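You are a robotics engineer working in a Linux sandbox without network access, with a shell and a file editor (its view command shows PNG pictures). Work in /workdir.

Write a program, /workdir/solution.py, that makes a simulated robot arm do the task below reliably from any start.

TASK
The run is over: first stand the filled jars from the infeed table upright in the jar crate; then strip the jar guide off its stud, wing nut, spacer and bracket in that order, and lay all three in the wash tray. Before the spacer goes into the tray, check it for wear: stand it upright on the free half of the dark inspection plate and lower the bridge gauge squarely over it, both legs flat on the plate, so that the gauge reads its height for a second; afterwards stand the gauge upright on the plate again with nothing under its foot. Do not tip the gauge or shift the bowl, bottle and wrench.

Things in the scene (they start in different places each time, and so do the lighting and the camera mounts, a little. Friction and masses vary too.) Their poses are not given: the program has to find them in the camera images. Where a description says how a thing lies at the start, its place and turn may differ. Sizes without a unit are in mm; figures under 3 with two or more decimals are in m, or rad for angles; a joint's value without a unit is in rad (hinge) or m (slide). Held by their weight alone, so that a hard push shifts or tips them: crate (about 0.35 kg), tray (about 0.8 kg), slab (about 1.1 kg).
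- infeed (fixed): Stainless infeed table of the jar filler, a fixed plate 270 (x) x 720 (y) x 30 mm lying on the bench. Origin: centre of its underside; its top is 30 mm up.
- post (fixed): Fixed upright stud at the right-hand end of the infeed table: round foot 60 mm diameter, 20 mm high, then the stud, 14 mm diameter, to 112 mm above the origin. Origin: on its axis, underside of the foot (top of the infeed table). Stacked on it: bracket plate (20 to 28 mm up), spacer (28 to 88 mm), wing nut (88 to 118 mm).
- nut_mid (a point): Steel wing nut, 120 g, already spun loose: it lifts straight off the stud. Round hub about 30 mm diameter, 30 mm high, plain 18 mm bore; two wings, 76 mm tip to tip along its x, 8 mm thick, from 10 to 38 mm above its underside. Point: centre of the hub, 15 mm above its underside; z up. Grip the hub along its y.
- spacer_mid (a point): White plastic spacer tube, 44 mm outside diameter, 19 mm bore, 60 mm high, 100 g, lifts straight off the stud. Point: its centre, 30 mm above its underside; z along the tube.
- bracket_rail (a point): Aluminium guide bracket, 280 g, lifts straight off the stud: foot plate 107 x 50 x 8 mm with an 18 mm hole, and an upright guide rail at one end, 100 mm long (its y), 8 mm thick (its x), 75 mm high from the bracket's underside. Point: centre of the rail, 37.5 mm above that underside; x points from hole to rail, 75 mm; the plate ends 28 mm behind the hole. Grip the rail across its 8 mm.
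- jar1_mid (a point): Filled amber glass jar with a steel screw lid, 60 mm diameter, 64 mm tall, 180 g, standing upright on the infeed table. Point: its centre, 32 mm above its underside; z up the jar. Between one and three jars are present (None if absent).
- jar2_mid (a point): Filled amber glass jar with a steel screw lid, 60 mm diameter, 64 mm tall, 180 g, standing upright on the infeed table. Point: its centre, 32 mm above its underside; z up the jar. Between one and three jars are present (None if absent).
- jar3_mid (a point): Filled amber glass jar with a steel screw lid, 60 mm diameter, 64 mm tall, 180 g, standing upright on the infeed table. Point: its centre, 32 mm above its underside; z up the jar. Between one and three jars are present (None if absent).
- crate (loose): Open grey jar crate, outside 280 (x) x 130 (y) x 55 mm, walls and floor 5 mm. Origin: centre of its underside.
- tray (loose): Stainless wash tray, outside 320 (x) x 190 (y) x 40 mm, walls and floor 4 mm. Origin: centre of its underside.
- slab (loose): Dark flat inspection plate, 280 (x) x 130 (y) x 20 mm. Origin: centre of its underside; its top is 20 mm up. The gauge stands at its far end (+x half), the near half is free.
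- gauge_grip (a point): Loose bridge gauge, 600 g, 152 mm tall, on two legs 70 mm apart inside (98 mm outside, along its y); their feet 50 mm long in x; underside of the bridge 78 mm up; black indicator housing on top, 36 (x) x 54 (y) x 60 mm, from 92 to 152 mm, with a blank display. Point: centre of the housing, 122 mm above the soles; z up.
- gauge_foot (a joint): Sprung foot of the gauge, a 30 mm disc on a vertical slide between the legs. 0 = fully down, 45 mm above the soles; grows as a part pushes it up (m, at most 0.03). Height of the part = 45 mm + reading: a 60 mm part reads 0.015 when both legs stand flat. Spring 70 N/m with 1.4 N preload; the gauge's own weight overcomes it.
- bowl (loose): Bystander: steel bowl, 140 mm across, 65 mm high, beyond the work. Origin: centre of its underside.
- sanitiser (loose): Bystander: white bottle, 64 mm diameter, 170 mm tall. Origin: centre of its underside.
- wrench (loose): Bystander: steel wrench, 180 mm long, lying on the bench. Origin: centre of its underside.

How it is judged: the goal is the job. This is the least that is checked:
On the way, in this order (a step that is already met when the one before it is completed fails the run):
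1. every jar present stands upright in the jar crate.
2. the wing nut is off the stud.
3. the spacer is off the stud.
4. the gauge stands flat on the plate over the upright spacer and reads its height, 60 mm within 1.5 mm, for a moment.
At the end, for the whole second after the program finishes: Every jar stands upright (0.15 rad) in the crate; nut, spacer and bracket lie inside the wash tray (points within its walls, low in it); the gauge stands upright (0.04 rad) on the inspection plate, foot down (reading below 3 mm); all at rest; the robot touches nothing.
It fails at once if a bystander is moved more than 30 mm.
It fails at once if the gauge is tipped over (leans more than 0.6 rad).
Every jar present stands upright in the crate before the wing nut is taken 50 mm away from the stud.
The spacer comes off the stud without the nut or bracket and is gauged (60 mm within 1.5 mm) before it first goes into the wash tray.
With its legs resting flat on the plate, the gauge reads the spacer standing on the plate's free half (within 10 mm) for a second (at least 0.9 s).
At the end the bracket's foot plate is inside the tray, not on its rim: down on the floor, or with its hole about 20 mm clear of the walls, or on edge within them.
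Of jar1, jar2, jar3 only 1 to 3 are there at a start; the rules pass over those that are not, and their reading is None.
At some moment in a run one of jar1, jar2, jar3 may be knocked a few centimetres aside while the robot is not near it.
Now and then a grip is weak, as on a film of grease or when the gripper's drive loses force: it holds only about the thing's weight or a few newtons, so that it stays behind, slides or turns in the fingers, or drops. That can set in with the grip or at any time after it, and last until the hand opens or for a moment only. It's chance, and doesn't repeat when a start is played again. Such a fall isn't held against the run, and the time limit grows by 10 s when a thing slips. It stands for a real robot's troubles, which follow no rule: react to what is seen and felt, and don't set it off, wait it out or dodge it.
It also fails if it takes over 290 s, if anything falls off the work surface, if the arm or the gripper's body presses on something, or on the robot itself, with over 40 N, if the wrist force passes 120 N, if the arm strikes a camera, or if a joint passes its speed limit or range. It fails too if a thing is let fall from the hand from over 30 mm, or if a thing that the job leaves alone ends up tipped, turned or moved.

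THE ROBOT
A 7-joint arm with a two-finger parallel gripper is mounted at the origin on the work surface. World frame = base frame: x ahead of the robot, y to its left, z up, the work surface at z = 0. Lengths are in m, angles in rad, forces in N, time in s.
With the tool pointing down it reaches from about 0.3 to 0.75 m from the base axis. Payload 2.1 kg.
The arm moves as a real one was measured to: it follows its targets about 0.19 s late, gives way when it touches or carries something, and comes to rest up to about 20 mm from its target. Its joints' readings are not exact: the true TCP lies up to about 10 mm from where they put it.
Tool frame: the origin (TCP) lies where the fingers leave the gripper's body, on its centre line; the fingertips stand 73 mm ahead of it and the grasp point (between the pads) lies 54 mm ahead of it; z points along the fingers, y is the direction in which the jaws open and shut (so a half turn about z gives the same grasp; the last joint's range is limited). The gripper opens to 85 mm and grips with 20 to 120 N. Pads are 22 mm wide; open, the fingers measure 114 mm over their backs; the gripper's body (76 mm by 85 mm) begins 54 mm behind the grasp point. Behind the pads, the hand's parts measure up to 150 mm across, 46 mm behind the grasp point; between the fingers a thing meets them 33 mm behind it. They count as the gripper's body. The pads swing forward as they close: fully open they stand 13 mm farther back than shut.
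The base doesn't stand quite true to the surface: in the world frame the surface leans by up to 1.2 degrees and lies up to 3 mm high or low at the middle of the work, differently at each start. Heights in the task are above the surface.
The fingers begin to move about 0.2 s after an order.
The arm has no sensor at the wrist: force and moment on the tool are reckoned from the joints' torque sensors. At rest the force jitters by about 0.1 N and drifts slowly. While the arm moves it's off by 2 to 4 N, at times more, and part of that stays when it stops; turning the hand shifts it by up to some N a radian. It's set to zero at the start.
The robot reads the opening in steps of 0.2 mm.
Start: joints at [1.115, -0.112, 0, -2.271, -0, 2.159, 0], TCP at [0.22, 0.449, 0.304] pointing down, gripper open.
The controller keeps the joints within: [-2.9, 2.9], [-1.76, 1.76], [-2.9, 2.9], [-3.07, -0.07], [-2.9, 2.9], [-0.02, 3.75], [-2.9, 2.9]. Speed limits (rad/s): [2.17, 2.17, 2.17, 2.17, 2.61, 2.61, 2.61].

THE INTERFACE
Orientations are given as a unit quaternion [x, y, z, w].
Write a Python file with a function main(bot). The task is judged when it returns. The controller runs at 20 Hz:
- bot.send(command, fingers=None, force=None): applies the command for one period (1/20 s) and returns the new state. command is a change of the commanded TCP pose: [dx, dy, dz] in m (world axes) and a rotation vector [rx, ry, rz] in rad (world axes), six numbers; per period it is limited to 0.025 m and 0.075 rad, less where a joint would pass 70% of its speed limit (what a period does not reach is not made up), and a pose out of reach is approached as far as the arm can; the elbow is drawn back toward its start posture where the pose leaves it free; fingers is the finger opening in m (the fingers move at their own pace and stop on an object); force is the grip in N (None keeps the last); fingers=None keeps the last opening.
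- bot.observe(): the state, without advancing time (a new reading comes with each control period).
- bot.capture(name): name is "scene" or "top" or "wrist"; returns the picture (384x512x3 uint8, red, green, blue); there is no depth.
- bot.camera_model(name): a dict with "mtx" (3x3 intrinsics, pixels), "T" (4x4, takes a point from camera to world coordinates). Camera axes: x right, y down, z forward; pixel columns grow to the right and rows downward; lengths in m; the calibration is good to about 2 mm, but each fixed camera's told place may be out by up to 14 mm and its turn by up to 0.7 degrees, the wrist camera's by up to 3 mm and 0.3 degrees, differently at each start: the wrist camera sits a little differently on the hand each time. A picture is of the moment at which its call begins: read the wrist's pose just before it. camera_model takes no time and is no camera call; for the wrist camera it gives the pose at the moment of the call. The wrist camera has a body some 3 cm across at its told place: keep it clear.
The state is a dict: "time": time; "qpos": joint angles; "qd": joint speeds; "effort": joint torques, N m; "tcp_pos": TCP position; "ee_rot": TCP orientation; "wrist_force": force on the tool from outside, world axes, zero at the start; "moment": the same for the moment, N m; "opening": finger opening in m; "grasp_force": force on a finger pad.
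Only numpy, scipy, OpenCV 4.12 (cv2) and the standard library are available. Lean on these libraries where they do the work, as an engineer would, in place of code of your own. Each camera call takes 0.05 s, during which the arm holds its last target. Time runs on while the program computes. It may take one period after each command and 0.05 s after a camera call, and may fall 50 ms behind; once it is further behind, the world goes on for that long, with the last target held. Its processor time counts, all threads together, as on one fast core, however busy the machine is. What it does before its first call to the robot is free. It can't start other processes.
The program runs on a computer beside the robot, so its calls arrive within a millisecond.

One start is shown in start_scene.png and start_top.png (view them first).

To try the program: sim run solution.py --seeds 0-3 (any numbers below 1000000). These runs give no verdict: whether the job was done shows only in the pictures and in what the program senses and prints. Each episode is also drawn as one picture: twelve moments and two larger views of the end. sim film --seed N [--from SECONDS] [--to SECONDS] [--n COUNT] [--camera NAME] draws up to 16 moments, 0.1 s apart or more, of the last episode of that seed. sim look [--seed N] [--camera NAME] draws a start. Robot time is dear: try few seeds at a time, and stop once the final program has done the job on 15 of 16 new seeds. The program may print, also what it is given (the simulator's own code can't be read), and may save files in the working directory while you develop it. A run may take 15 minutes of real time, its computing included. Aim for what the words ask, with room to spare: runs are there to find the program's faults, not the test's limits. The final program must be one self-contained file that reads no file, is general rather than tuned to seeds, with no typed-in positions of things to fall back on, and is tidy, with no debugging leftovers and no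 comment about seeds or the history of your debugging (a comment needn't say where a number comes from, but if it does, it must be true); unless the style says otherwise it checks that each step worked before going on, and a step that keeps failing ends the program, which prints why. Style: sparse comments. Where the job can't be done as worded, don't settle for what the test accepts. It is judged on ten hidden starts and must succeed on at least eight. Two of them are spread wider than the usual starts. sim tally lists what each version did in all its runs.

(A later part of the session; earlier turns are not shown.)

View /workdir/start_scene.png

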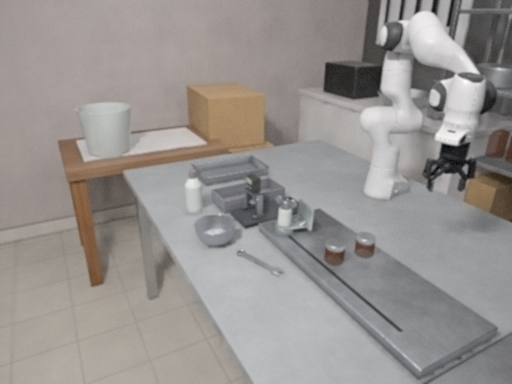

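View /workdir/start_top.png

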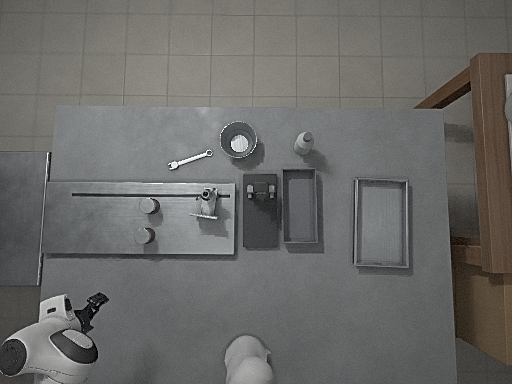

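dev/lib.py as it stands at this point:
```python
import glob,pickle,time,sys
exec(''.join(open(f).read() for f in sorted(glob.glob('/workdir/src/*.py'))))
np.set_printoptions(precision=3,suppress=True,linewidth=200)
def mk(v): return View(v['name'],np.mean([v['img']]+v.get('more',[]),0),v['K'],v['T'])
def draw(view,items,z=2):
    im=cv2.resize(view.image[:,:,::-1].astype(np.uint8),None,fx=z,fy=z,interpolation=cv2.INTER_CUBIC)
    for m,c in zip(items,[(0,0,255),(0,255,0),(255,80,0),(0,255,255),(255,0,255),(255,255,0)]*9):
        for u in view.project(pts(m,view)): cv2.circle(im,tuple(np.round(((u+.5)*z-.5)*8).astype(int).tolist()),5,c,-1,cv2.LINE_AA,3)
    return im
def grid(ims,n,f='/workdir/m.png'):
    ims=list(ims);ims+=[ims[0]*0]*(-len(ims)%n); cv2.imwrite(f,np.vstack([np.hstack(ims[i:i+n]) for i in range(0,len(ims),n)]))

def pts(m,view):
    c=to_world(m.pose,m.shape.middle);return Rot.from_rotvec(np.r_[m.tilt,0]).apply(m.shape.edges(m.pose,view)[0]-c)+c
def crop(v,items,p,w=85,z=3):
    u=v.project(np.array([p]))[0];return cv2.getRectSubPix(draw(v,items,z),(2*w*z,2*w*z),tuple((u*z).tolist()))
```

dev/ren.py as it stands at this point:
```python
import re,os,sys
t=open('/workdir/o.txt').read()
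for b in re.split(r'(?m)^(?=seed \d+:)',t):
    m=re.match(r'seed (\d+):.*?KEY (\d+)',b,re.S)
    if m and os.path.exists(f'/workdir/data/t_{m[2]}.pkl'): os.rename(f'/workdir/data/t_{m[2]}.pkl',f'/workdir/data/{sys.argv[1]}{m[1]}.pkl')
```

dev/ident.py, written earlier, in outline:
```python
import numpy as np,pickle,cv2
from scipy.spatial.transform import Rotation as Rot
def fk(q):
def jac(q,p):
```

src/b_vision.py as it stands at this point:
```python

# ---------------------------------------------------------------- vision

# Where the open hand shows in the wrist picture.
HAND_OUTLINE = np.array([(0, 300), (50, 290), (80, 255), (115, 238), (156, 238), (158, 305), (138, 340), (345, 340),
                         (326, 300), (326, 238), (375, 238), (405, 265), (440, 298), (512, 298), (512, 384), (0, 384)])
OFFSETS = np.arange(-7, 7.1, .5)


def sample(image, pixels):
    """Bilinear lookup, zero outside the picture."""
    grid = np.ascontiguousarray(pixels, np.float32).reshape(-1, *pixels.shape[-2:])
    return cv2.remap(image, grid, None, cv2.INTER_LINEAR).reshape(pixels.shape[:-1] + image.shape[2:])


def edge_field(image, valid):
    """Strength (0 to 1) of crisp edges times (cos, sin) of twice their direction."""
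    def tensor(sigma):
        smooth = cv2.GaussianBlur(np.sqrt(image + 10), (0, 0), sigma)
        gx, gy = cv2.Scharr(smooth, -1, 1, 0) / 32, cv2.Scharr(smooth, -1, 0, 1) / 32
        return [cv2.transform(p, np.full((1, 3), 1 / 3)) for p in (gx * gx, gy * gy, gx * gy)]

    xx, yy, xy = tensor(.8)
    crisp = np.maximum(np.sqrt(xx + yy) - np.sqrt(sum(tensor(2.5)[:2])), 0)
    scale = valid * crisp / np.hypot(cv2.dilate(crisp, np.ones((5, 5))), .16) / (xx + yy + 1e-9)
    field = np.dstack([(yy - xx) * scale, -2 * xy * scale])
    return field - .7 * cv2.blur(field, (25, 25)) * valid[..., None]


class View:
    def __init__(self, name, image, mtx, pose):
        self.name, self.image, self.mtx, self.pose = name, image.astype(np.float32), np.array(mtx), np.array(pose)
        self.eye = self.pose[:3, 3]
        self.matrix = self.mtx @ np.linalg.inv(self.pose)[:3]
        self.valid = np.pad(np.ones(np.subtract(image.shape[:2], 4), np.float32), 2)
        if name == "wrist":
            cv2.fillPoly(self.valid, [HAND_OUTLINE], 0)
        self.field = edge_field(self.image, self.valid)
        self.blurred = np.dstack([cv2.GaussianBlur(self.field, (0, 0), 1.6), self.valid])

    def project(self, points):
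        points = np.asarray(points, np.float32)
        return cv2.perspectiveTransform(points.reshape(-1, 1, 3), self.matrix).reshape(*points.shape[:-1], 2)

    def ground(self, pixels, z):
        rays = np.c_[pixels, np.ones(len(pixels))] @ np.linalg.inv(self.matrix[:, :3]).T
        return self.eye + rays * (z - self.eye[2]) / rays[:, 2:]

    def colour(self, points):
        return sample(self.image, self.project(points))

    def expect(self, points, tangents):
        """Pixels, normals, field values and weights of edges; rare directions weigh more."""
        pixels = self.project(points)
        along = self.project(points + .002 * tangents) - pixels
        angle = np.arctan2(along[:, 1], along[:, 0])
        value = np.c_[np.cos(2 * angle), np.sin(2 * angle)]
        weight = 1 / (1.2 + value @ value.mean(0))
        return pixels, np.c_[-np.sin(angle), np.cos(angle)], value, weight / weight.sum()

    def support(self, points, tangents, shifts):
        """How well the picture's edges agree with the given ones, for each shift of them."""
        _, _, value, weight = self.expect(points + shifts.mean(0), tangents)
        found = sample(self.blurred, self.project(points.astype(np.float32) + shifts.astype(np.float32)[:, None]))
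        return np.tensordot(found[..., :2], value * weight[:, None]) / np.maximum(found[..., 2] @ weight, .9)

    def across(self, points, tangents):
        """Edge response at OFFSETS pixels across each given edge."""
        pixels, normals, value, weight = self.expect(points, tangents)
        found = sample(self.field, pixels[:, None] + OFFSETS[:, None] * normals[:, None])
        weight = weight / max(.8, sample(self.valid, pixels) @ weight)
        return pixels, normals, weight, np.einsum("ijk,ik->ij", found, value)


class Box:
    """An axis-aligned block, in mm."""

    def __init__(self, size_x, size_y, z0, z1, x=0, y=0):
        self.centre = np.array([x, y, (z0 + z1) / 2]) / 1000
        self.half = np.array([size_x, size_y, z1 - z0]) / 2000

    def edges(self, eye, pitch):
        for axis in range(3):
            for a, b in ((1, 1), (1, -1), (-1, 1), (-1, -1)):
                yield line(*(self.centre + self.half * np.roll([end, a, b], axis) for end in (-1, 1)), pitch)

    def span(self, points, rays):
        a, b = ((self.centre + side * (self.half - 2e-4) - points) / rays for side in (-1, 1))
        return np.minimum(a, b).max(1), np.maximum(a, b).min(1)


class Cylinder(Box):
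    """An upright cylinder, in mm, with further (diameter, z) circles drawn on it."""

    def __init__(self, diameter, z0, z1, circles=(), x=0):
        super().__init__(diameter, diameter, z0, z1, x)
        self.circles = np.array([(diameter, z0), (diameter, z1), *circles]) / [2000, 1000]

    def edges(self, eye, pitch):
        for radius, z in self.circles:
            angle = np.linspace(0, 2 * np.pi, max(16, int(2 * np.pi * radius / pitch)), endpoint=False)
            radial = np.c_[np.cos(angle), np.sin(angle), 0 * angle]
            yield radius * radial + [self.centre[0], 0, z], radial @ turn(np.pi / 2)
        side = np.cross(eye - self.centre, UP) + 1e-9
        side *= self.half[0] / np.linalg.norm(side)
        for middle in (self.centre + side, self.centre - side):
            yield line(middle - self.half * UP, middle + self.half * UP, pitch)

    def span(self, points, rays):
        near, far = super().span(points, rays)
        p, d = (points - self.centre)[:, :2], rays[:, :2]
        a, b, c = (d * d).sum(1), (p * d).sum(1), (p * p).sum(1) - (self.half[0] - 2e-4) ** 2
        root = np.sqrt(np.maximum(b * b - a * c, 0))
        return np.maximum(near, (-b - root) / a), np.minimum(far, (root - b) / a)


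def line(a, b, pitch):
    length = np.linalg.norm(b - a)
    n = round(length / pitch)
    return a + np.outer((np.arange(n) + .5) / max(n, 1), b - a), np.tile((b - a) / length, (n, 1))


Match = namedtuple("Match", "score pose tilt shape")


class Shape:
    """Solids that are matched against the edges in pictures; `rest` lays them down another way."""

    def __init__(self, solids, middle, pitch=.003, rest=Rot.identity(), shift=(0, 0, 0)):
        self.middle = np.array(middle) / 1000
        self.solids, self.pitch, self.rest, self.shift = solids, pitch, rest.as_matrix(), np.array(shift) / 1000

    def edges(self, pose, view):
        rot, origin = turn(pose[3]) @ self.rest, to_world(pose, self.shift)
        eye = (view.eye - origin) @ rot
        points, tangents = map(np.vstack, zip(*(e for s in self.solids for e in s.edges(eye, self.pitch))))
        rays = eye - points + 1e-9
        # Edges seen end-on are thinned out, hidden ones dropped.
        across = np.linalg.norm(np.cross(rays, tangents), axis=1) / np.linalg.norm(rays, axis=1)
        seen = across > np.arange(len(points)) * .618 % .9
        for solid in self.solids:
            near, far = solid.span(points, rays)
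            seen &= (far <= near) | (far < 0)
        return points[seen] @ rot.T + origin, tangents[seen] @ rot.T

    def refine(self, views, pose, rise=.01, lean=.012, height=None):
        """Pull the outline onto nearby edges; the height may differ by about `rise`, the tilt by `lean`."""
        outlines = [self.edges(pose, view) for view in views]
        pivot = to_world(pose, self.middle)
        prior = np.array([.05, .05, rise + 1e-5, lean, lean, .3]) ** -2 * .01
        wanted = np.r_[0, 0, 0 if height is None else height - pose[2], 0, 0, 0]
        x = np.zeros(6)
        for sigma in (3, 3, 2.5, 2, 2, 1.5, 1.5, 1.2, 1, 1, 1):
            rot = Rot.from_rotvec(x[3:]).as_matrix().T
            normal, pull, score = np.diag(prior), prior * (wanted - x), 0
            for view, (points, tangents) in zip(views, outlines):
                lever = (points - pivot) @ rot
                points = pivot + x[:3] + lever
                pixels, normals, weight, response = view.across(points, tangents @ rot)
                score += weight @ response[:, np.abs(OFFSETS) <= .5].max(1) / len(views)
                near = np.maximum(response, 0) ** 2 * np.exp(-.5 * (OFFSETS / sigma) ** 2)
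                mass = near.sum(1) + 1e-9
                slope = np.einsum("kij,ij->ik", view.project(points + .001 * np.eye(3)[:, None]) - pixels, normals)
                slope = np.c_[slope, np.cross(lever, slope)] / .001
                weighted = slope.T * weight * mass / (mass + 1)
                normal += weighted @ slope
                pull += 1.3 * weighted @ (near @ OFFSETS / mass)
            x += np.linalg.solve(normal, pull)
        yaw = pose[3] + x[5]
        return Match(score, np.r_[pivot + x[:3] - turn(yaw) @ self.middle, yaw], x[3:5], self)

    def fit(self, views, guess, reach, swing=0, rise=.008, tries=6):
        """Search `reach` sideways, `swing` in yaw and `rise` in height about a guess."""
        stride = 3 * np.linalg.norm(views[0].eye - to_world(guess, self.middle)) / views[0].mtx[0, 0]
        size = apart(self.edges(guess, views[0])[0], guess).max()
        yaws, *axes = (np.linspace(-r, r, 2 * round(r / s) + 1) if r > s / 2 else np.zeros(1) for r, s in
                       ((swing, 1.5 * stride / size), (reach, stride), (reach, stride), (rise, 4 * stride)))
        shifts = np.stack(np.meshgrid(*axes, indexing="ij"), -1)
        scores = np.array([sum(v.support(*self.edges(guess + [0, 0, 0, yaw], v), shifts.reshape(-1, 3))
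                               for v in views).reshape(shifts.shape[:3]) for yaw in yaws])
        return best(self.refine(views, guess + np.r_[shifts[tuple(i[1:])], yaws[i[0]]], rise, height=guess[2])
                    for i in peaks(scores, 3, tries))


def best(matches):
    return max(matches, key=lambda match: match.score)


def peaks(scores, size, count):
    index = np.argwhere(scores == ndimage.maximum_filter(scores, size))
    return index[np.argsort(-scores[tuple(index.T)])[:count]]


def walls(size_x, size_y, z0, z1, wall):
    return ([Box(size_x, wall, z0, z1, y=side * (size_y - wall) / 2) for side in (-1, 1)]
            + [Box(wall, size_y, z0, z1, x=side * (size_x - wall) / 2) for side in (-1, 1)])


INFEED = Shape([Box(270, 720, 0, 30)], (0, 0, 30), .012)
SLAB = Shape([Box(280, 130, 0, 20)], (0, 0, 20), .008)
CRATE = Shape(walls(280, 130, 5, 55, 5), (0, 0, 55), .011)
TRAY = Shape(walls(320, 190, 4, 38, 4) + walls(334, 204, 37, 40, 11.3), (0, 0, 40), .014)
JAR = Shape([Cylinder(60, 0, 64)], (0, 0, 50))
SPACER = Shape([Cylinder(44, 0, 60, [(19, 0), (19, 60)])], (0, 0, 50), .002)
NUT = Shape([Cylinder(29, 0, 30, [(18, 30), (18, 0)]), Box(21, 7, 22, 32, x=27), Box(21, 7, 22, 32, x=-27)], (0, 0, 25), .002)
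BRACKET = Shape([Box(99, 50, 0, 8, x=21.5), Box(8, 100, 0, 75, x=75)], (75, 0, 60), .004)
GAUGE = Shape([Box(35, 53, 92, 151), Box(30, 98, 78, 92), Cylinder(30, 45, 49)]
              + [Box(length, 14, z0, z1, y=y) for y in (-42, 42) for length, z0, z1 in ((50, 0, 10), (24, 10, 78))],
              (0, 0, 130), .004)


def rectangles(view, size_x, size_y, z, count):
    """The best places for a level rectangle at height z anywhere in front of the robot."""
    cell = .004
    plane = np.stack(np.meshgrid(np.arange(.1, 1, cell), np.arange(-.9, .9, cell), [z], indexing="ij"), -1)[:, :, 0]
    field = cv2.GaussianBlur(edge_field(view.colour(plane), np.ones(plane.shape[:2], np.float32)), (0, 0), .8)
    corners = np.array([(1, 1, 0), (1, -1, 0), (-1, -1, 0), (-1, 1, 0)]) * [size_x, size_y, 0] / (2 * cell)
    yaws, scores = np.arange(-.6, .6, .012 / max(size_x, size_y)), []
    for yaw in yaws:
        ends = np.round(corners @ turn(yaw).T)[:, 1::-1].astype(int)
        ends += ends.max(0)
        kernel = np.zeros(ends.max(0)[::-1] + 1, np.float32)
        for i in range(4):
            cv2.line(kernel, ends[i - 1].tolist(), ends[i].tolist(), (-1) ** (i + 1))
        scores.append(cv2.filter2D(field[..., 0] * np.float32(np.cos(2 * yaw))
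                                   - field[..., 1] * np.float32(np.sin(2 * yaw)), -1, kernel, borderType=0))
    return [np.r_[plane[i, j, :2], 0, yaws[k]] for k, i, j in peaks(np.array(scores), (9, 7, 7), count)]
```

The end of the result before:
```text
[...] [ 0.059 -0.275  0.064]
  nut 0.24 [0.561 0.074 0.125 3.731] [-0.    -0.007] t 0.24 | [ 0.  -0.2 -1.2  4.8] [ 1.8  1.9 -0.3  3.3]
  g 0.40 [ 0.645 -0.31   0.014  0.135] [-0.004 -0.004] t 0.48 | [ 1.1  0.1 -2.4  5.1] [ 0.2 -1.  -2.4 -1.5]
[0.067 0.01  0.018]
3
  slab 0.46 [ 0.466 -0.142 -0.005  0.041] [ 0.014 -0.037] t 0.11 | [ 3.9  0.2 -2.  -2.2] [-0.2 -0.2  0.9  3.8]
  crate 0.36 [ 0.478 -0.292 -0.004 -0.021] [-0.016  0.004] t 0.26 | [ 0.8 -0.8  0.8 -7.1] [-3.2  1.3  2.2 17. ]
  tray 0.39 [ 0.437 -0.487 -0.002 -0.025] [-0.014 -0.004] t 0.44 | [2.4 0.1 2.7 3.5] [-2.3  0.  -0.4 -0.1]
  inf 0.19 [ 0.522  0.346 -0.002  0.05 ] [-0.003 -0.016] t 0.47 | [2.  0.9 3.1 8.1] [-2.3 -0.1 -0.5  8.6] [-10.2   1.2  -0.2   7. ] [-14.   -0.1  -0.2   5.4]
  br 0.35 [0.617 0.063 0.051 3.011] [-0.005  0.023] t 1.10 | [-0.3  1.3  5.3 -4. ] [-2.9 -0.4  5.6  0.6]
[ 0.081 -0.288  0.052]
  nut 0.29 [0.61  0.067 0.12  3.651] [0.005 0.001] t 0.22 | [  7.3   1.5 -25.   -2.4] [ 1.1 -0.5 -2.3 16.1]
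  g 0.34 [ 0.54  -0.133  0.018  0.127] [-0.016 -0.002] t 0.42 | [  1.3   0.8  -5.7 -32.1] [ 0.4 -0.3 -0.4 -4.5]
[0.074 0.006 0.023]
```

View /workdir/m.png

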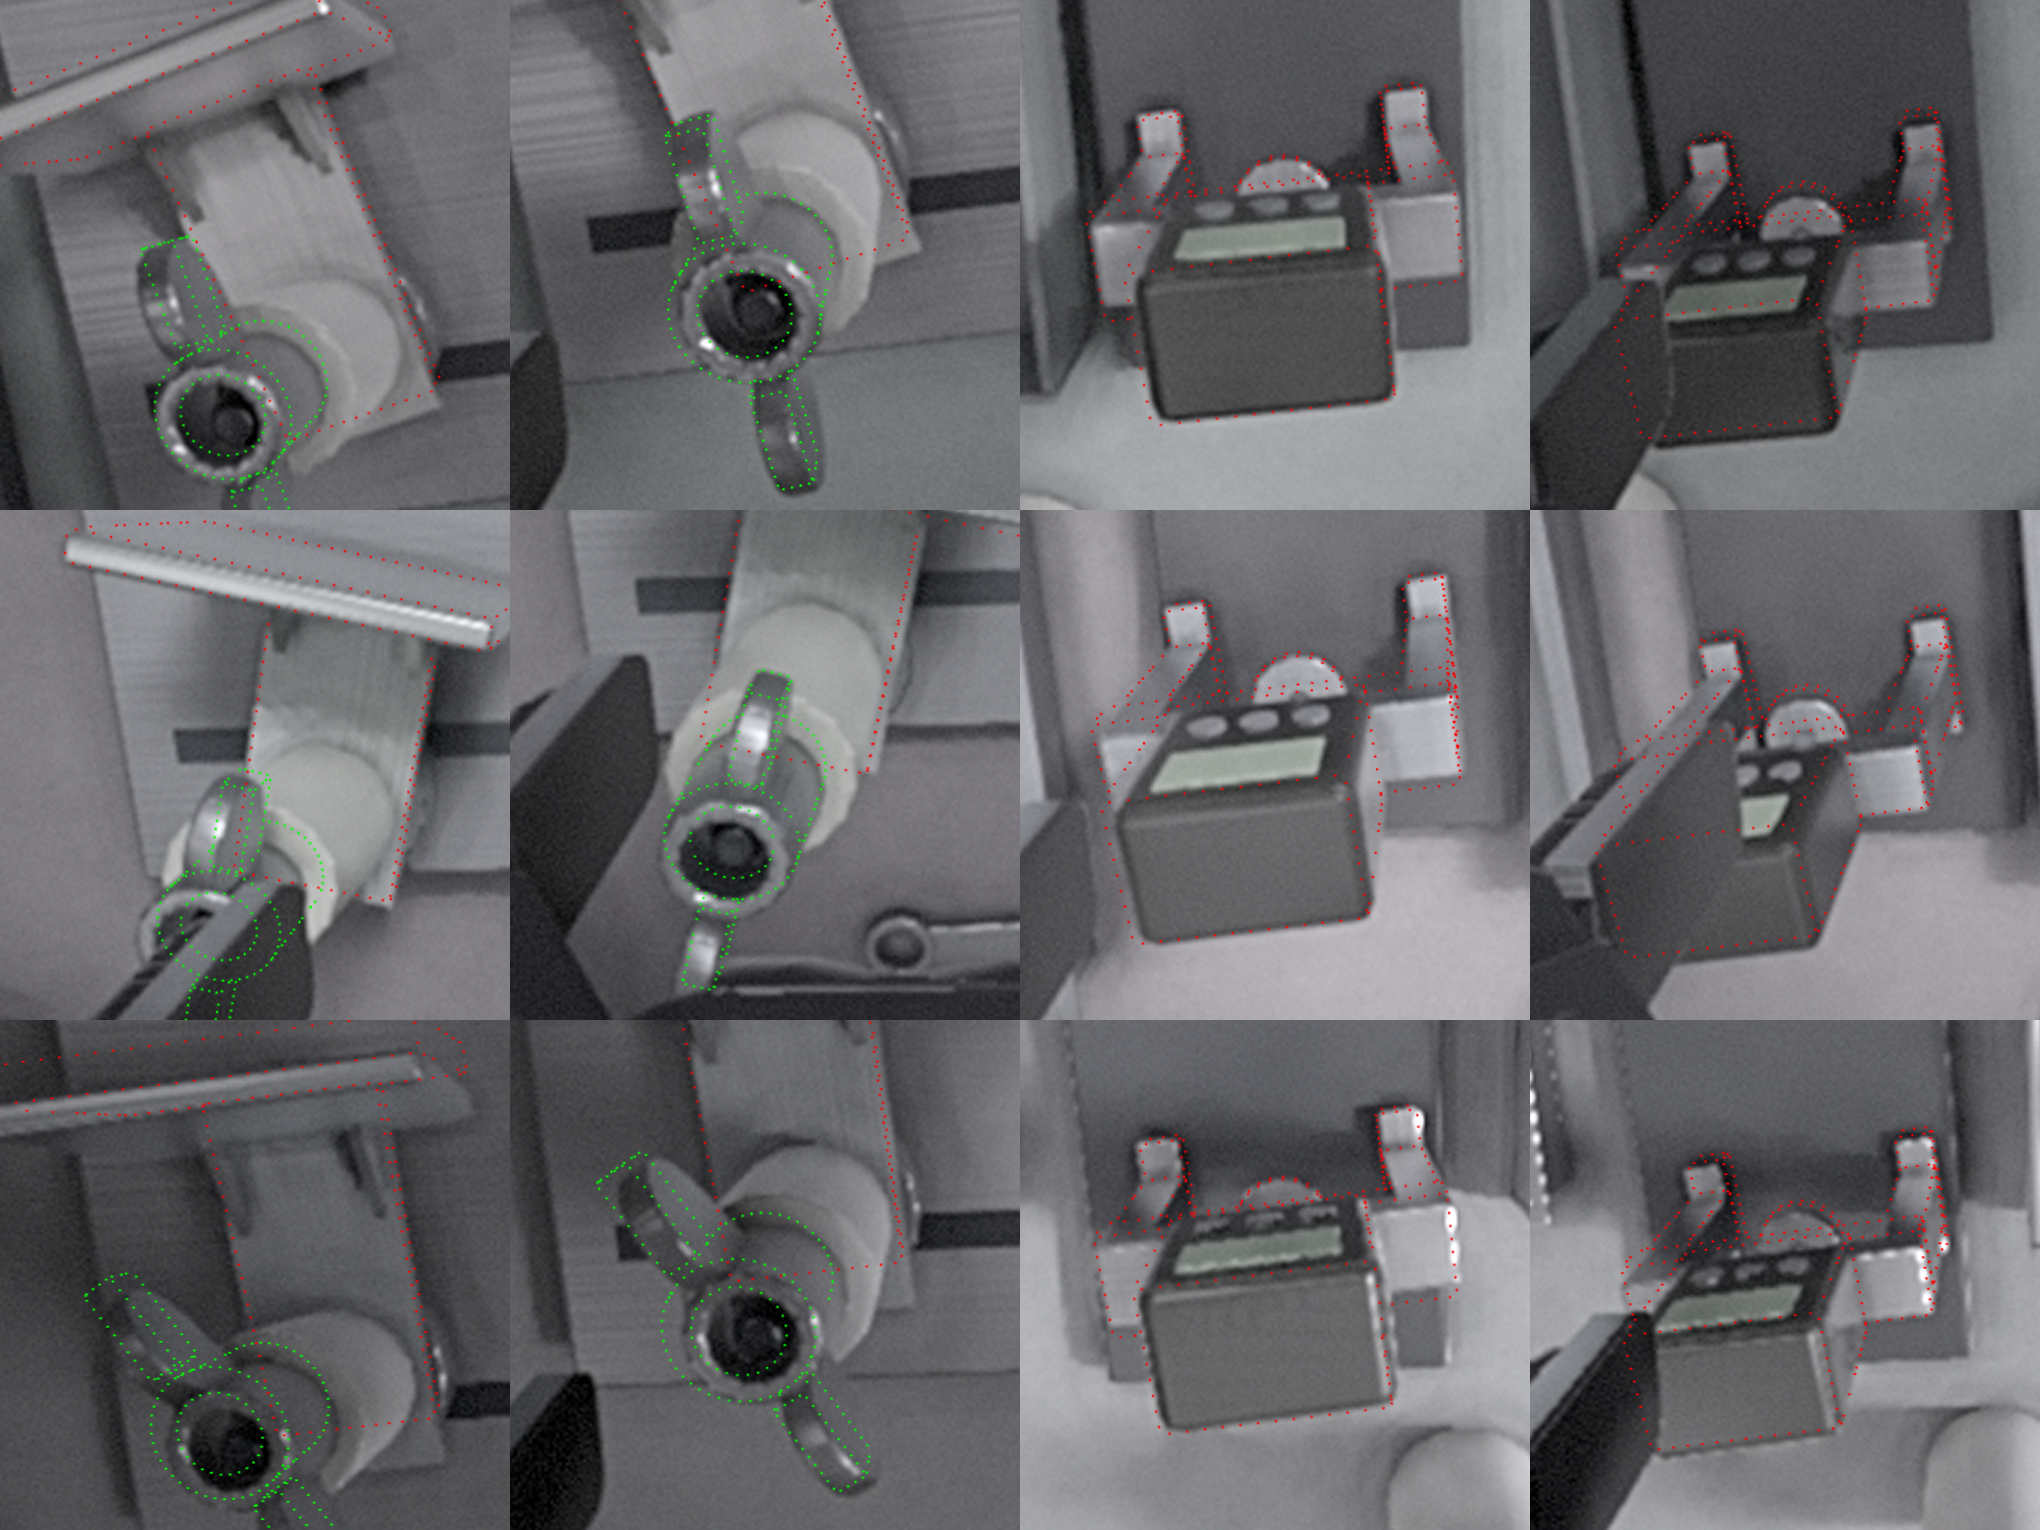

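```bash
cd /workdir; cat > dev/t5.py <<'E'
from lib import *
for s in range(4):
    V,L,G=pickle.load(open(f'data/g{s}.pkl','rb'));print(s)
    for v in V[2:5]:
        T=np.eye(4);T[:3,:3]=Rot.from_quat(v['st']['ee_rot']).as_matrix();T[:3,3]=v['st']['tcp_pos'];X=np.linalg.inv(T)@v['T'];print(X[:3,3]*1e3,Rot.from_matrix(X[:3,:3]).as_rotvec())
    def cor(v,a):
        T=v['T'].copy();R=turn(a);T[:3,:3]=R@T[:3,:3];T[:3,3]=R@(T[:3,3]-v['st']['tcp_pos'])+v['st']['tcp_pos'];return dict(v,T=T)
    for a in (.0,-.015,-.03,-.045,-.06):
        W=lambda t:[mk(cor(v,a)) for v in V if v['tag']==t]
        M={n:sh.fit(W(n),G[n],.045,.07,.012) for n,sh in (('slab',SLAB),('crate',CRATE),('tray',TRAY))}
        M['inf']=INFEED.fit(W('jars')+W('stack')[:2],G['inf'],.04,.05,.012)
        print(a,*['%.2f %s'%(m.score,np.round((m.pose-G[n])*1e3)) for n,m in M.items()])
E
python3 dev/t5.py
```

```text
0
[-69.268  -6.913 -69.629] [-0.22   0.22  -1.562]
[-69.269  -6.913 -69.626] [-0.22   0.22  -1.562]
[-69.269  -6.913 -69.625] [-0.22   0.22  -1.562]
0.0 0.46 [  4. -17.   5.  33.] 0.38 [  1. -17.   5.  19.] 0.44 [ -9. -18.   5.   3.] 0.19 [  2. -17. -13.  28.]
-0.015 0.51 [  2. -17.   5.  19.] 0.37 [ -1. -17.   6.   4.] 0.47 [-11. -18.   5. -12.] 0.20 [  6. -15.   6.   9.]
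-0.03 0.56 [  1. -17.   5.   4.] 0.40 [  3. -17.   5. -13.] 0.50 [-12. -18.   5. -27.] 0.22 [  7. -14.   5.  -3.]
-0.045 0.57 [  1. -17.   5. -10.] 0.43 [ -2. -17.   8. -26.] 0.52 [-12. -18.   5. -42.] 0.23 [  7. -12.   6. -13.]
-0.06 0.56 [  0. -17.   5. -25.] 0.41 [  2. -18.   5. -41.] 0.51 [-13. -18.   6. -57.] 0.25 [  6. -11.   8. -22.]
1
[-69.27   -6.914 -69.63 ] [-0.22   0.22  -1.562]
[-69.266  -6.912 -69.632] [-0.22   0.22  -1.562]
[-69.267  -6.91  -69.629] [-0.22   0.22  -1.562]
0.0 0.41 [ 18. -34.   6.  22.] 0.36 [ 20. -34.  -0.  22.] 0.39 [ 16. -44.   9.  13.] 0.23 [ 29. -34.   1.  15.]
-0.015 0.43 [ 16. -34.   6.  10.] 0.34 [ 19. -35.   0.   7.] 0.42 [ 14. -45.   8.  -2.] 0.26 [ 29. -32.   3.   6.]
-0.03 0.45 [ 15. -34.   6.  -9.] 0.36 [ 21. -35.  -1.  -8.] 0.46 [ 13. -45.   8. -17.] 0.27 [ 29. -32.   2.  -7.]
-0.045 0.48 [ 14. -35.   6. -27.] 0.37 [ 16. -33.   6. -23.] 0.48 [ 12. -45.   8. -32.] 0.28 [ 29. -31.   1. -22.]
-0.06 0.48 [ 13. -35.   5. -43.] 0.42 [ 15. -32.   7. -38.] 0.46 [ 11. -46.   8. -47.] 0.26 [ 29. -30.   1. -32.]
2
[-69.265  -6.913 -69.635] [-0.22   0.22  -1.562]
[-69.265  -6.912 -69.632] [-0.22   0.22  -1.562]
[-69.264  -6.912 -69.634] [-0.22   0.22  -1.562]
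0.0 0.41 [ -6. -16.  -4.  -1.] 0.38 [  1. -11.  -1.  22.] 0.45 [ -4. -23.  -2.  16.] 0.20 [ -0. -17. -13.  20.]
-0.015 0.41 [ -7. -16.  -5. -16.] 0.40 [ -1. -11.  -0.   8.] 0.49 [ -6. -23.  -2.   0.] 0.21 [  4. -14.   2.   0.]
-0.03 0.39 [ -8. -16.  -5. -34.] 0.42 [ -1. -11.  -0.  -7.] 0.54 [ -7. -23.  -1. -14.] 0.27 [  5. -14.   1.  -7.]
-0.045 0.40 [ -8. -16.  -5. -49.] 0.43 [ -2. -11.   0. -21.] 0.55 [ -7. -23.  -1. -29.] 0.30 [  5. -13.   1. -20.]
-0.06 0.42 [ -9. -16.  -5. -61.] 0.42 [ -2. -11.   1. -36.] 0.54 [ -8. -23.  -1. -44.] 0.26 [  5. -11.   3. -29.]
3
[-69.265  -6.912 -69.63 ] [-0.22   0.22  -1.562]
[-69.27   -6.916 -69.628] [-0.22   0.22  -1.562]
[-69.267  -6.917 -69.63 ] [-0.22   0.22  -1.562]
0.0 0.46 [ 6. -4. -5. 19.] 0.36 [ 5. -4. -4. 14.] 0.39 [-0. -3. -2. 24.] 0.19 [14. -3. -2. 13.]
-0.015 0.47 [ 6. -5. -5.  5.] 0.37 [ 4. -4. -4.  1.] 0.42 [-1. -3. -1. 10.] 0.23 [14. -2. -2.  2.]
-0.03 0.48 [ 6. -5. -6. -9.] 0.38 [  3.  -3.  -3. -12.] 0.45 [-1. -3. -1. -5.] 0.27 [ 14.  -1.  -1. -11.]
-0.045 0.49 [  6.  -5.  -6. -22.] 0.39 [  3.  -4.  -3. -25.] 0.47 [ -2.  -4.  -1. -19.] 0.25 [ 15.  -0.  -2. -24.]
-0.06 0.50 [  6.  -5.  -6. -37.] 0.38 [  2.  -4.  -2. -41.] 0.48 [ -2.  -4.  -1. -34.] 0.26 [ 16.   1.  -0. -35.]
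```

```bash
cd /workdir; cat > dev/g2_tail.py <<'E'
import pickle
def main(bot):
    a=Arm(bot);V=[]
    def snap(n,tag=''):
        m=bot.camera_model(n); st=bot.observe(); V.append(dict(name=n,img=bot.capture(n),K=m['mtx'],T=m['T'],st=st,tag=tag)); return V[-1]
    v=snap('top');top=View('top',v['img'],v['K'],v['T'])
    tray=best(TRAY.refine([top],p,0) for p in rectangles(top,.325,.195,.04,4)).pose
    c=tray[:3]+[-.02,.03,.35]
    for d in [(0,0,0,0),(0,.05,0,0),(0,0,0,0),(0,-.05,0,0),(0,0,0,0),(.03,0,0,0),(0,0,0,0),(-.05,0,0,0),(0,0,0,0),(0,0,.05,0),(0,0,0,0),(0,0,-.05,0),(0,0,0,0),(0,0,0,.5),(0,0,0,0),(0,0,0,-.7),(0,0,0,-1.57),(0,0,0,-3),(0,0,0,0),(0,0,0,0)]:
        a.move(c+d[:3],down(d[3]));a.wait(.3);snap('wrist',d)
    k=int(abs(V[0]['T'][:3].sum())*1e8)
    pickle.dump((V,tray),open('data/t_%d.pkl'%k,'wb')); print('KEY',k)
E
cat src/a_arm.py src/b_vision.py dev/g2_tail.py > dev/g2.py; sim run dev/g2.py --seeds 4-5 > o.txt; grep ran o.txt; python3 dev/ren.py c; cat > dev/t6.py <<'E'
from lib import *
for s in (4,5):
    V,g=pickle.load(open(f'data/c{s}.pkl','rb'));print(g);p0=TRAY.fit([mk(V[1])],g,.045,.07,.012).pose;print(p0)
    for v in V[1:]:
        m=TRAY.fit([mk(v)],p0,.02,.04,.012);m=TRAY.refine([mk(v)],m.pose,.03,.05);print(np.array(v['tag']),'%.2f'%m.score,np.round((m.pose-p0)*1e3,1),np.round(m.tilt*1e3),v['st']['qpos'])
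E
python3 dev/t6.py
```

```text
seed 4: ran (37.24 s, 0.34 s of it while the program computed)
seed 5: ran (37.03 s, 0.38 s of it while the program computed)
[ 0.506 -0.484  0.    -0.044]
[ 0.518 -0.509  0.01  -0.018]
[0 0 0 0] 0.41 [ 0.9  0.2  2.5 -3. ] [13. 33.] [-0.511  0.37  -0.294 -1.534  0.115  1.886 -0.823]
[0.   0.05 0.   0.  ] 0.41 [ 3.1 -0.7  2.5 -1.8] [ 8. 20.] [-0.547  0.248 -0.163 -1.698  0.043  1.942 -0.724]
[0 0 0 0] 0.43 [ 0.4 -0.2  0.8  0.3] [-24.   5.] [-0.659  0.355 -0.107 -1.538  0.043  1.892 -0.777]
[ 0.   -0.05  0.    0.  ] 0.34 [ -0.2  -8.3   5.6 -19. ] [-9. 63.] [-0.746  0.484 -0.074 -1.342  0.037  1.825 -0.824]
[0 0 0 0] 0.41 [ 0.8 -0.2  0.1 -1.5] [-20.  20.] [-0.724  0.353 -0.033 -1.541  0.013  1.893 -0.758]
[0.03 0.   0.   0.  ] 0.43 [ 0.6 -1.2  1.2 -0.5] [-18.  13.] [-0.71   0.434 -0.014 -1.418  0.008  1.852 -0.727]
[0 0 0 0] 0.40 [ 1.1 -0.5  2.  -2.5] [ 2. 21.] [-0.738  0.354 -0.014 -1.54   0.005  1.892 -0.75 ]
[-0.05  0.    0.    0.  ] 0.50 [ 0.2  1.2 -1.4 -0.4] [-32.  15.] [-0.785  0.235 -0.021 -1.71   0.005  1.945 -0.806]
[0 0 0 0] 0.40 [ 1.5 -0.7  3.9 -4.8] [27. 29.] [-0.748  0.353 -0.003 -1.539  0.001  1.892 -0.754]
[0.   0.   0.05 0.  ] 0.40 [ 0.2 -1.6  2.1 -1.3] [ 3. 35.] [-0.748  0.346 -0.003 -1.425  0.001  1.768 -0.753]
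[0 0 0 0] 0.44 [ 0.6 -0.2 -0.5  0.6] [-32.  14.] [-0.748  0.354 -0.003 -1.538  0.001  1.894 -0.752]
[ 0.    0.   -0.05  0.  ] 0.40 [ 1.4  1.9 -0.5  2.2] [-39.  10.] [-0.748  0.382 -0.003 -1.624  0.001  2.008 -0.752]
[0 0 0 0] 0.42 [ 0.7 -0.1 -0.3  0.2] [-28.  16.] [-0.748  0.353 -0.003 -1.54   0.001  1.891 -0.752]
[0.  0.  0.  0.5] 0.37 [ 0.5  0.5 -1.4  0.1] [-42.   7.] [-0.779  0.353  0.032 -1.54  -0.01   1.891 -1.238]
[0 0 0 0] 0.39 [ 1.6 -0.5  3.8 -3.3] [31. 33.] [-0.749  0.353 -0.002 -1.54  -0.004  1.892 -0.753]
[ 0.   0.   0.  -0.7] 0.42 [-0.7 -1.4 -1.5 -0.3] [-36.   9.] [-0.702  0.353 -0.057 -1.54   0.015  1.893 -0.066]
[ 0.    0.    0.   -1.57] 0.49 [-2.2 -1.5 -1.6 -1.3] [-36.   8.] [-0.667  0.353 -0.099 -1.54   0.03   1.893  0.794]
[ 0  0  0 -3] 0.44 [-2.6  1.2 -1.5 -0.1] [-34.  14.] [-0.642  0.356 -0.128 -1.54   0.047  1.895  2.217]
[0 0 0 0] 0.39 [ 1.3 -0.4  1.3 -1.3] [-8. 25.] [-0.862  0.356  0.133 -1.539 -0.049  1.895 -0.717]
[0 0 0 0] 0.41 [ 1.3 -0.3  1.1 -1.2] [-9. 25.] [-0.832  0.356  0.098 -1.539 -0.039  1.895 -0.725]
[ 0.5   -0.389 -0.    -0.001]
[ 0.5   -0.409 -0.002  0.021]
[0 0 0 0] 0.50 [ 0.2 -0.1  0.3 -0. ] [9. 7.] [-0.327  0.152 -0.333 -1.835  0.053  1.975 -0.681]
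[0.   0.05 0.   0.  ] 0.52 [ 2.2 -0.2 -0.  -1.1] [-17.  -8.] [-0.395  0.056 -0.18  -1.95   0.014  2.005 -0.581]
[0 0 0 0] 0.50 [ 0.5 -0.3  0.4 -0.6] [ 9. 10.] [-0.516  0.142 -0.132 -1.836  0.02   1.978 -0.658]
[ 0.   -0.05  0.    0.  ] 0.48 [-2.1 -0.  -1.8 -1.1] [-26.  -0.] [-0.615  0.24  -0.098 -1.703  0.028  1.943 -0.725]
[0 0 0 0] 0.50 [ 0.6 -0.4  0.3 -0.2] [8. 9.] [-0.603  0.143 -0.041 -1.838  0.009  1.979 -0.648]
[0.03 0.   0.   0.  ] 0.46 [ 5.8 -0.7 -3.3 -3.4] [-28.  32.] [-0.6    0.216 -0.015 -1.733  0.005  1.951 -0.618]
[0 0 0 0] 0.50 [ 0.6 -0.4  0.4 -0.1] [8. 8.] [-0.625  0.143 -0.017 -1.838  0.004  1.979 -0.64 ]
[-0.05  0.    0.    0.  ] 0.51 [-0.1  1.   1.   0.6] [17. 13.] [-0.663  0.024 -0.032 -1.989  0.001  2.012 -0.693]
[0 0 0 0] 0.50 [ 0.6 -0.5  0.3 -0.2] [8. 8.] [-0.642  0.14   0.001 -1.837  0.001  1.977 -0.645]
[0.   0.   0.05 0.  ] 0.51 [-0.2 -2.2  0.1 -2.3] [3. 8.] [-0.642  0.122  0.    -1.737  0.001  1.856 -0.644]
[0 0 0 0] 0.49 [ 0.4 -0.5  0.3 -0.5] [6. 7.] [-0.642  0.141  0.    -1.835  0.001  1.979 -0.643]
[ 0.    0.   -0.05  0.  ] 0.47 [ 0.7  1.5 -0.6  0.9] [-13.  -4.] [-0.642  0.18   0.    -1.914  0.001  2.097 -0.642]
[0 0 0 0] 0.49 [ 0.6 -0.4  0.3 -0.3] [7. 9.] [-0.642  0.141  0.    -1.838  0.     1.978 -0.642]
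[0.  0.  0.  0.5] 0.48 [-0.1 -0.5 -0.7 -3. ] [-26.   0.] [-0.65   0.141  0.007 -1.837 -0.003  1.978 -1.135]
[0 0 0 0] 0.50 [ 0.5 -0.4  0.2  0.2] [5. 6.] [-0.648  0.141  0.007 -1.837 -0.003  1.978 -0.643]
[ 0.   0.   0.  -0.7] 0.52 [ 0.7  0.  -0.3 -1.8] [-8.  1.] [-0.624  0.141 -0.018 -1.837 -0.003  1.978  0.053]
[ 0.    0.    0.   -1.57] 0.52 [ 1.5 -0.  -0.9 -2.3] [-15.  -0.] [-0.603  0.141 -0.039 -1.837 -0.     1.978  0.921]
[ 0  0  0 -3] 0.43 [ 3.5 -1.2  1.3  0.4] [13.  4.] [-0.58   0.141 -0.064 -1.837  0.005  1.981  2.349]
[0 0 0 0] 0.50 [ 0.7 -0.6  0.3 -0.3] [10.  9.] [-0.703  0.141  0.064 -1.837 -0.007  1.98  -0.629]
[0 0 0 0] 0.50 [ 0.5 -0.4  0.2  0. ] [4. 8.] [-0.699  0.141  0.06  -1.837 -0.007  1.98  -0.633]
```

```bash
cd /workdir; cat > dev/t7.py <<'E'
from lib import *
from ident import fk
def bundle(V,obs,shapes,poses,dq0):
    n=len(shapes);x0=np.r_[dq0,np.zeros(9),np.ravel([p[[0,1,3]] for p in poses])];x=x0.copy()
    sig=np.r_[[.02]*7,[.002]*3,[.003]*3,.01,.015,.015,[1]*(3*n)]
    views=[mk(v) for v in V];X=[np.linalg.inv(fk(v['st']['qpos'])[-1])@v['T'] for v in V]
    def cam(i,x):
        H=np.eye(4);H[:3,3]=x[7:10];H[:3,:3]=Rot.from_rotvec(x[10:13]).as_matrix();return fk(V[i]['st']['qpos']+x[:7])[-1]@X[i]@H
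    loc=[]
    for i,k in obs:
        p,t=shapes[k].edges(poses[k],views[i]);loc.append((to_local(poses[k],p),t@turn(poses[k][3])))
    def world(x):
        R=Rot.from_rotvec([x[14],x[15],0]).as_matrix();C=[V[i]['T']@np.linalg.inv(cam(i,x)) for i in range(len(V))]
        for (i,k),(p,t) in zip(obs,loc):
            a,b,c=x[16+3*k:19+3*k];w=(to_world(np.array([a-.5,b,0,c]),p))@R.T+[.5,0,x[13]]
            yield views[i],w@C[i][:3,:3].T+C[i][:3,3],t@turn(c).T@C[i][:3,:3].T
    px=lambda x:np.vstack([v.project(p) for v,p,t in world(x)]).astype(float)
    target=np.vstack([views[i].project(to_world(poses[k],p)) for (i,k),(p,t) in zip(obs,loc)])
    for it,sigma in enumerate((0,0,4,4,3,3,3,2,2,2,1.5,1.5,1.5,1,1,1,1,1,1)):
        u=px(x);J=np.array([(px(x+d*1e-3)-u)/1e-3 for d in np.eye(len(x))])
        _,N,W,Rs=map(np.concatenate,zip(*[v.across(p,t) for v,p,t in world(x)]))
        S=np.einsum('kij,ij->ik',J,N)
        if not sigma: x[13:]+=np.linalg.lstsq(S[:,13:],((target-u)*N).sum(1),rcond=None)[0];continue
        near=np.maximum(Rs,0)**2*np.exp(-.5*(OFFSETS/sigma)**2);m=near.sum(1)+1e-9
        Wt=S.T*W*m/(m+1)*20
        A=Wt@S+np.diag(sig**-2);x+=np.linalg.solve(A,1.3*Wt@(near@OFFSETS/m)+(x0-x)/sig**2)
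    print('%.2f'%(W@Rs[:,13:16].max(1)/len(obs)),np.round(x[:16]*1e3,1));return np.sqrt(np.diag(np.linalg.inv(A)))[:16]
if __name__=='__main__':
  for dq0 in (np.zeros(7),):
    for s in (4,5):
        V,g=pickle.load(open(f'data/c{s}.pkl','rb'));V=V[1:];p0=TRAY.fit([mk(V[0])],g,.045,.07,.012).pose
        sd=bundle(V,[(i,0) for i in range(len(V))],[TRAY],[p0],dq0)
    print('sd',np.round(sd*1e3,1))
    for s in range(4):
        V,L,G=pickle.load(open(f'data/g{s}.pkl','rb'));V=V[2:];W=lambda t:[mk(v) for v in V if v['tag']==t]
        P=[sh.fit(W(n),G[n],.045,.07,.012).pose for n,sh in (('slab',SLAB),('crate',CRATE),('tray',TRAY))]+[INFEED.fit(W('jars')+W('stack')[:2],G['inf'],.04,.05,.001).pose]
        obs=[(i,k) for i,v in enumerate(V) for k in range(4) if abs(v['st']['tcp_pos'][1]-P[k][1])<(.4 if k==3 else .2)]
        sd=bundle(V,obs,[SLAB,CRATE,TRAY,INFEED],P,dq0)
    print('sd',np.round(sd*1e3,1))
E
python3 dev/t7.py
```

```text
0.44 [ 0.   1.8  4.6 -4.3 24.6 -6.6 13.2  0.3 -1.1 -0.3  0.6  1.   0.6  0.2 -8.8  4.6]
0.49 [-0.1  2.7 -1.4  0.2 20.4 -7.8 14.3 -0.3  0.6  0.2 -0.3 -0.5  0.2 -0.1 12.8 -0.7]
sd [20.   4.6 11.4  9.5  4.4  7.2  9.2  1.   1.1  1.9  2.3  2.3  3.   3.9  7.   6.8]
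0.38 [  0.   -0.7  -1.6  -1.3  30.1 -10.5  11.6   0.   -0.1   0.2   0.3   0.4   0.4   3.7   1.5  -4.6]
0.35 [  0.1   1.3  -5.6   4.   25.  -17.1  17.5   0.   -0.    0.1   0.1   0.1   0.4   3.2  -4.9  10.1]
0.35 [  0.3  -5.1 -12.8   2.2  19.5 -17.4  17.7  -0.    0.    0.1   1.2  -0.7   0.2   2.7   6.2   3.3]
0.37 [  0.4  19.8  -4.7  16.7  30.6 -15.8   9.   -0.    0.1  -0.4   2.9   1.2   0.6  -7.5  -1.  -22.9]
sd [20.   5.5  5.   6.8  3.3  6.7  5.2  2.   2.   2.   2.6  2.7  3.   3.2  1.6  5.3]
```

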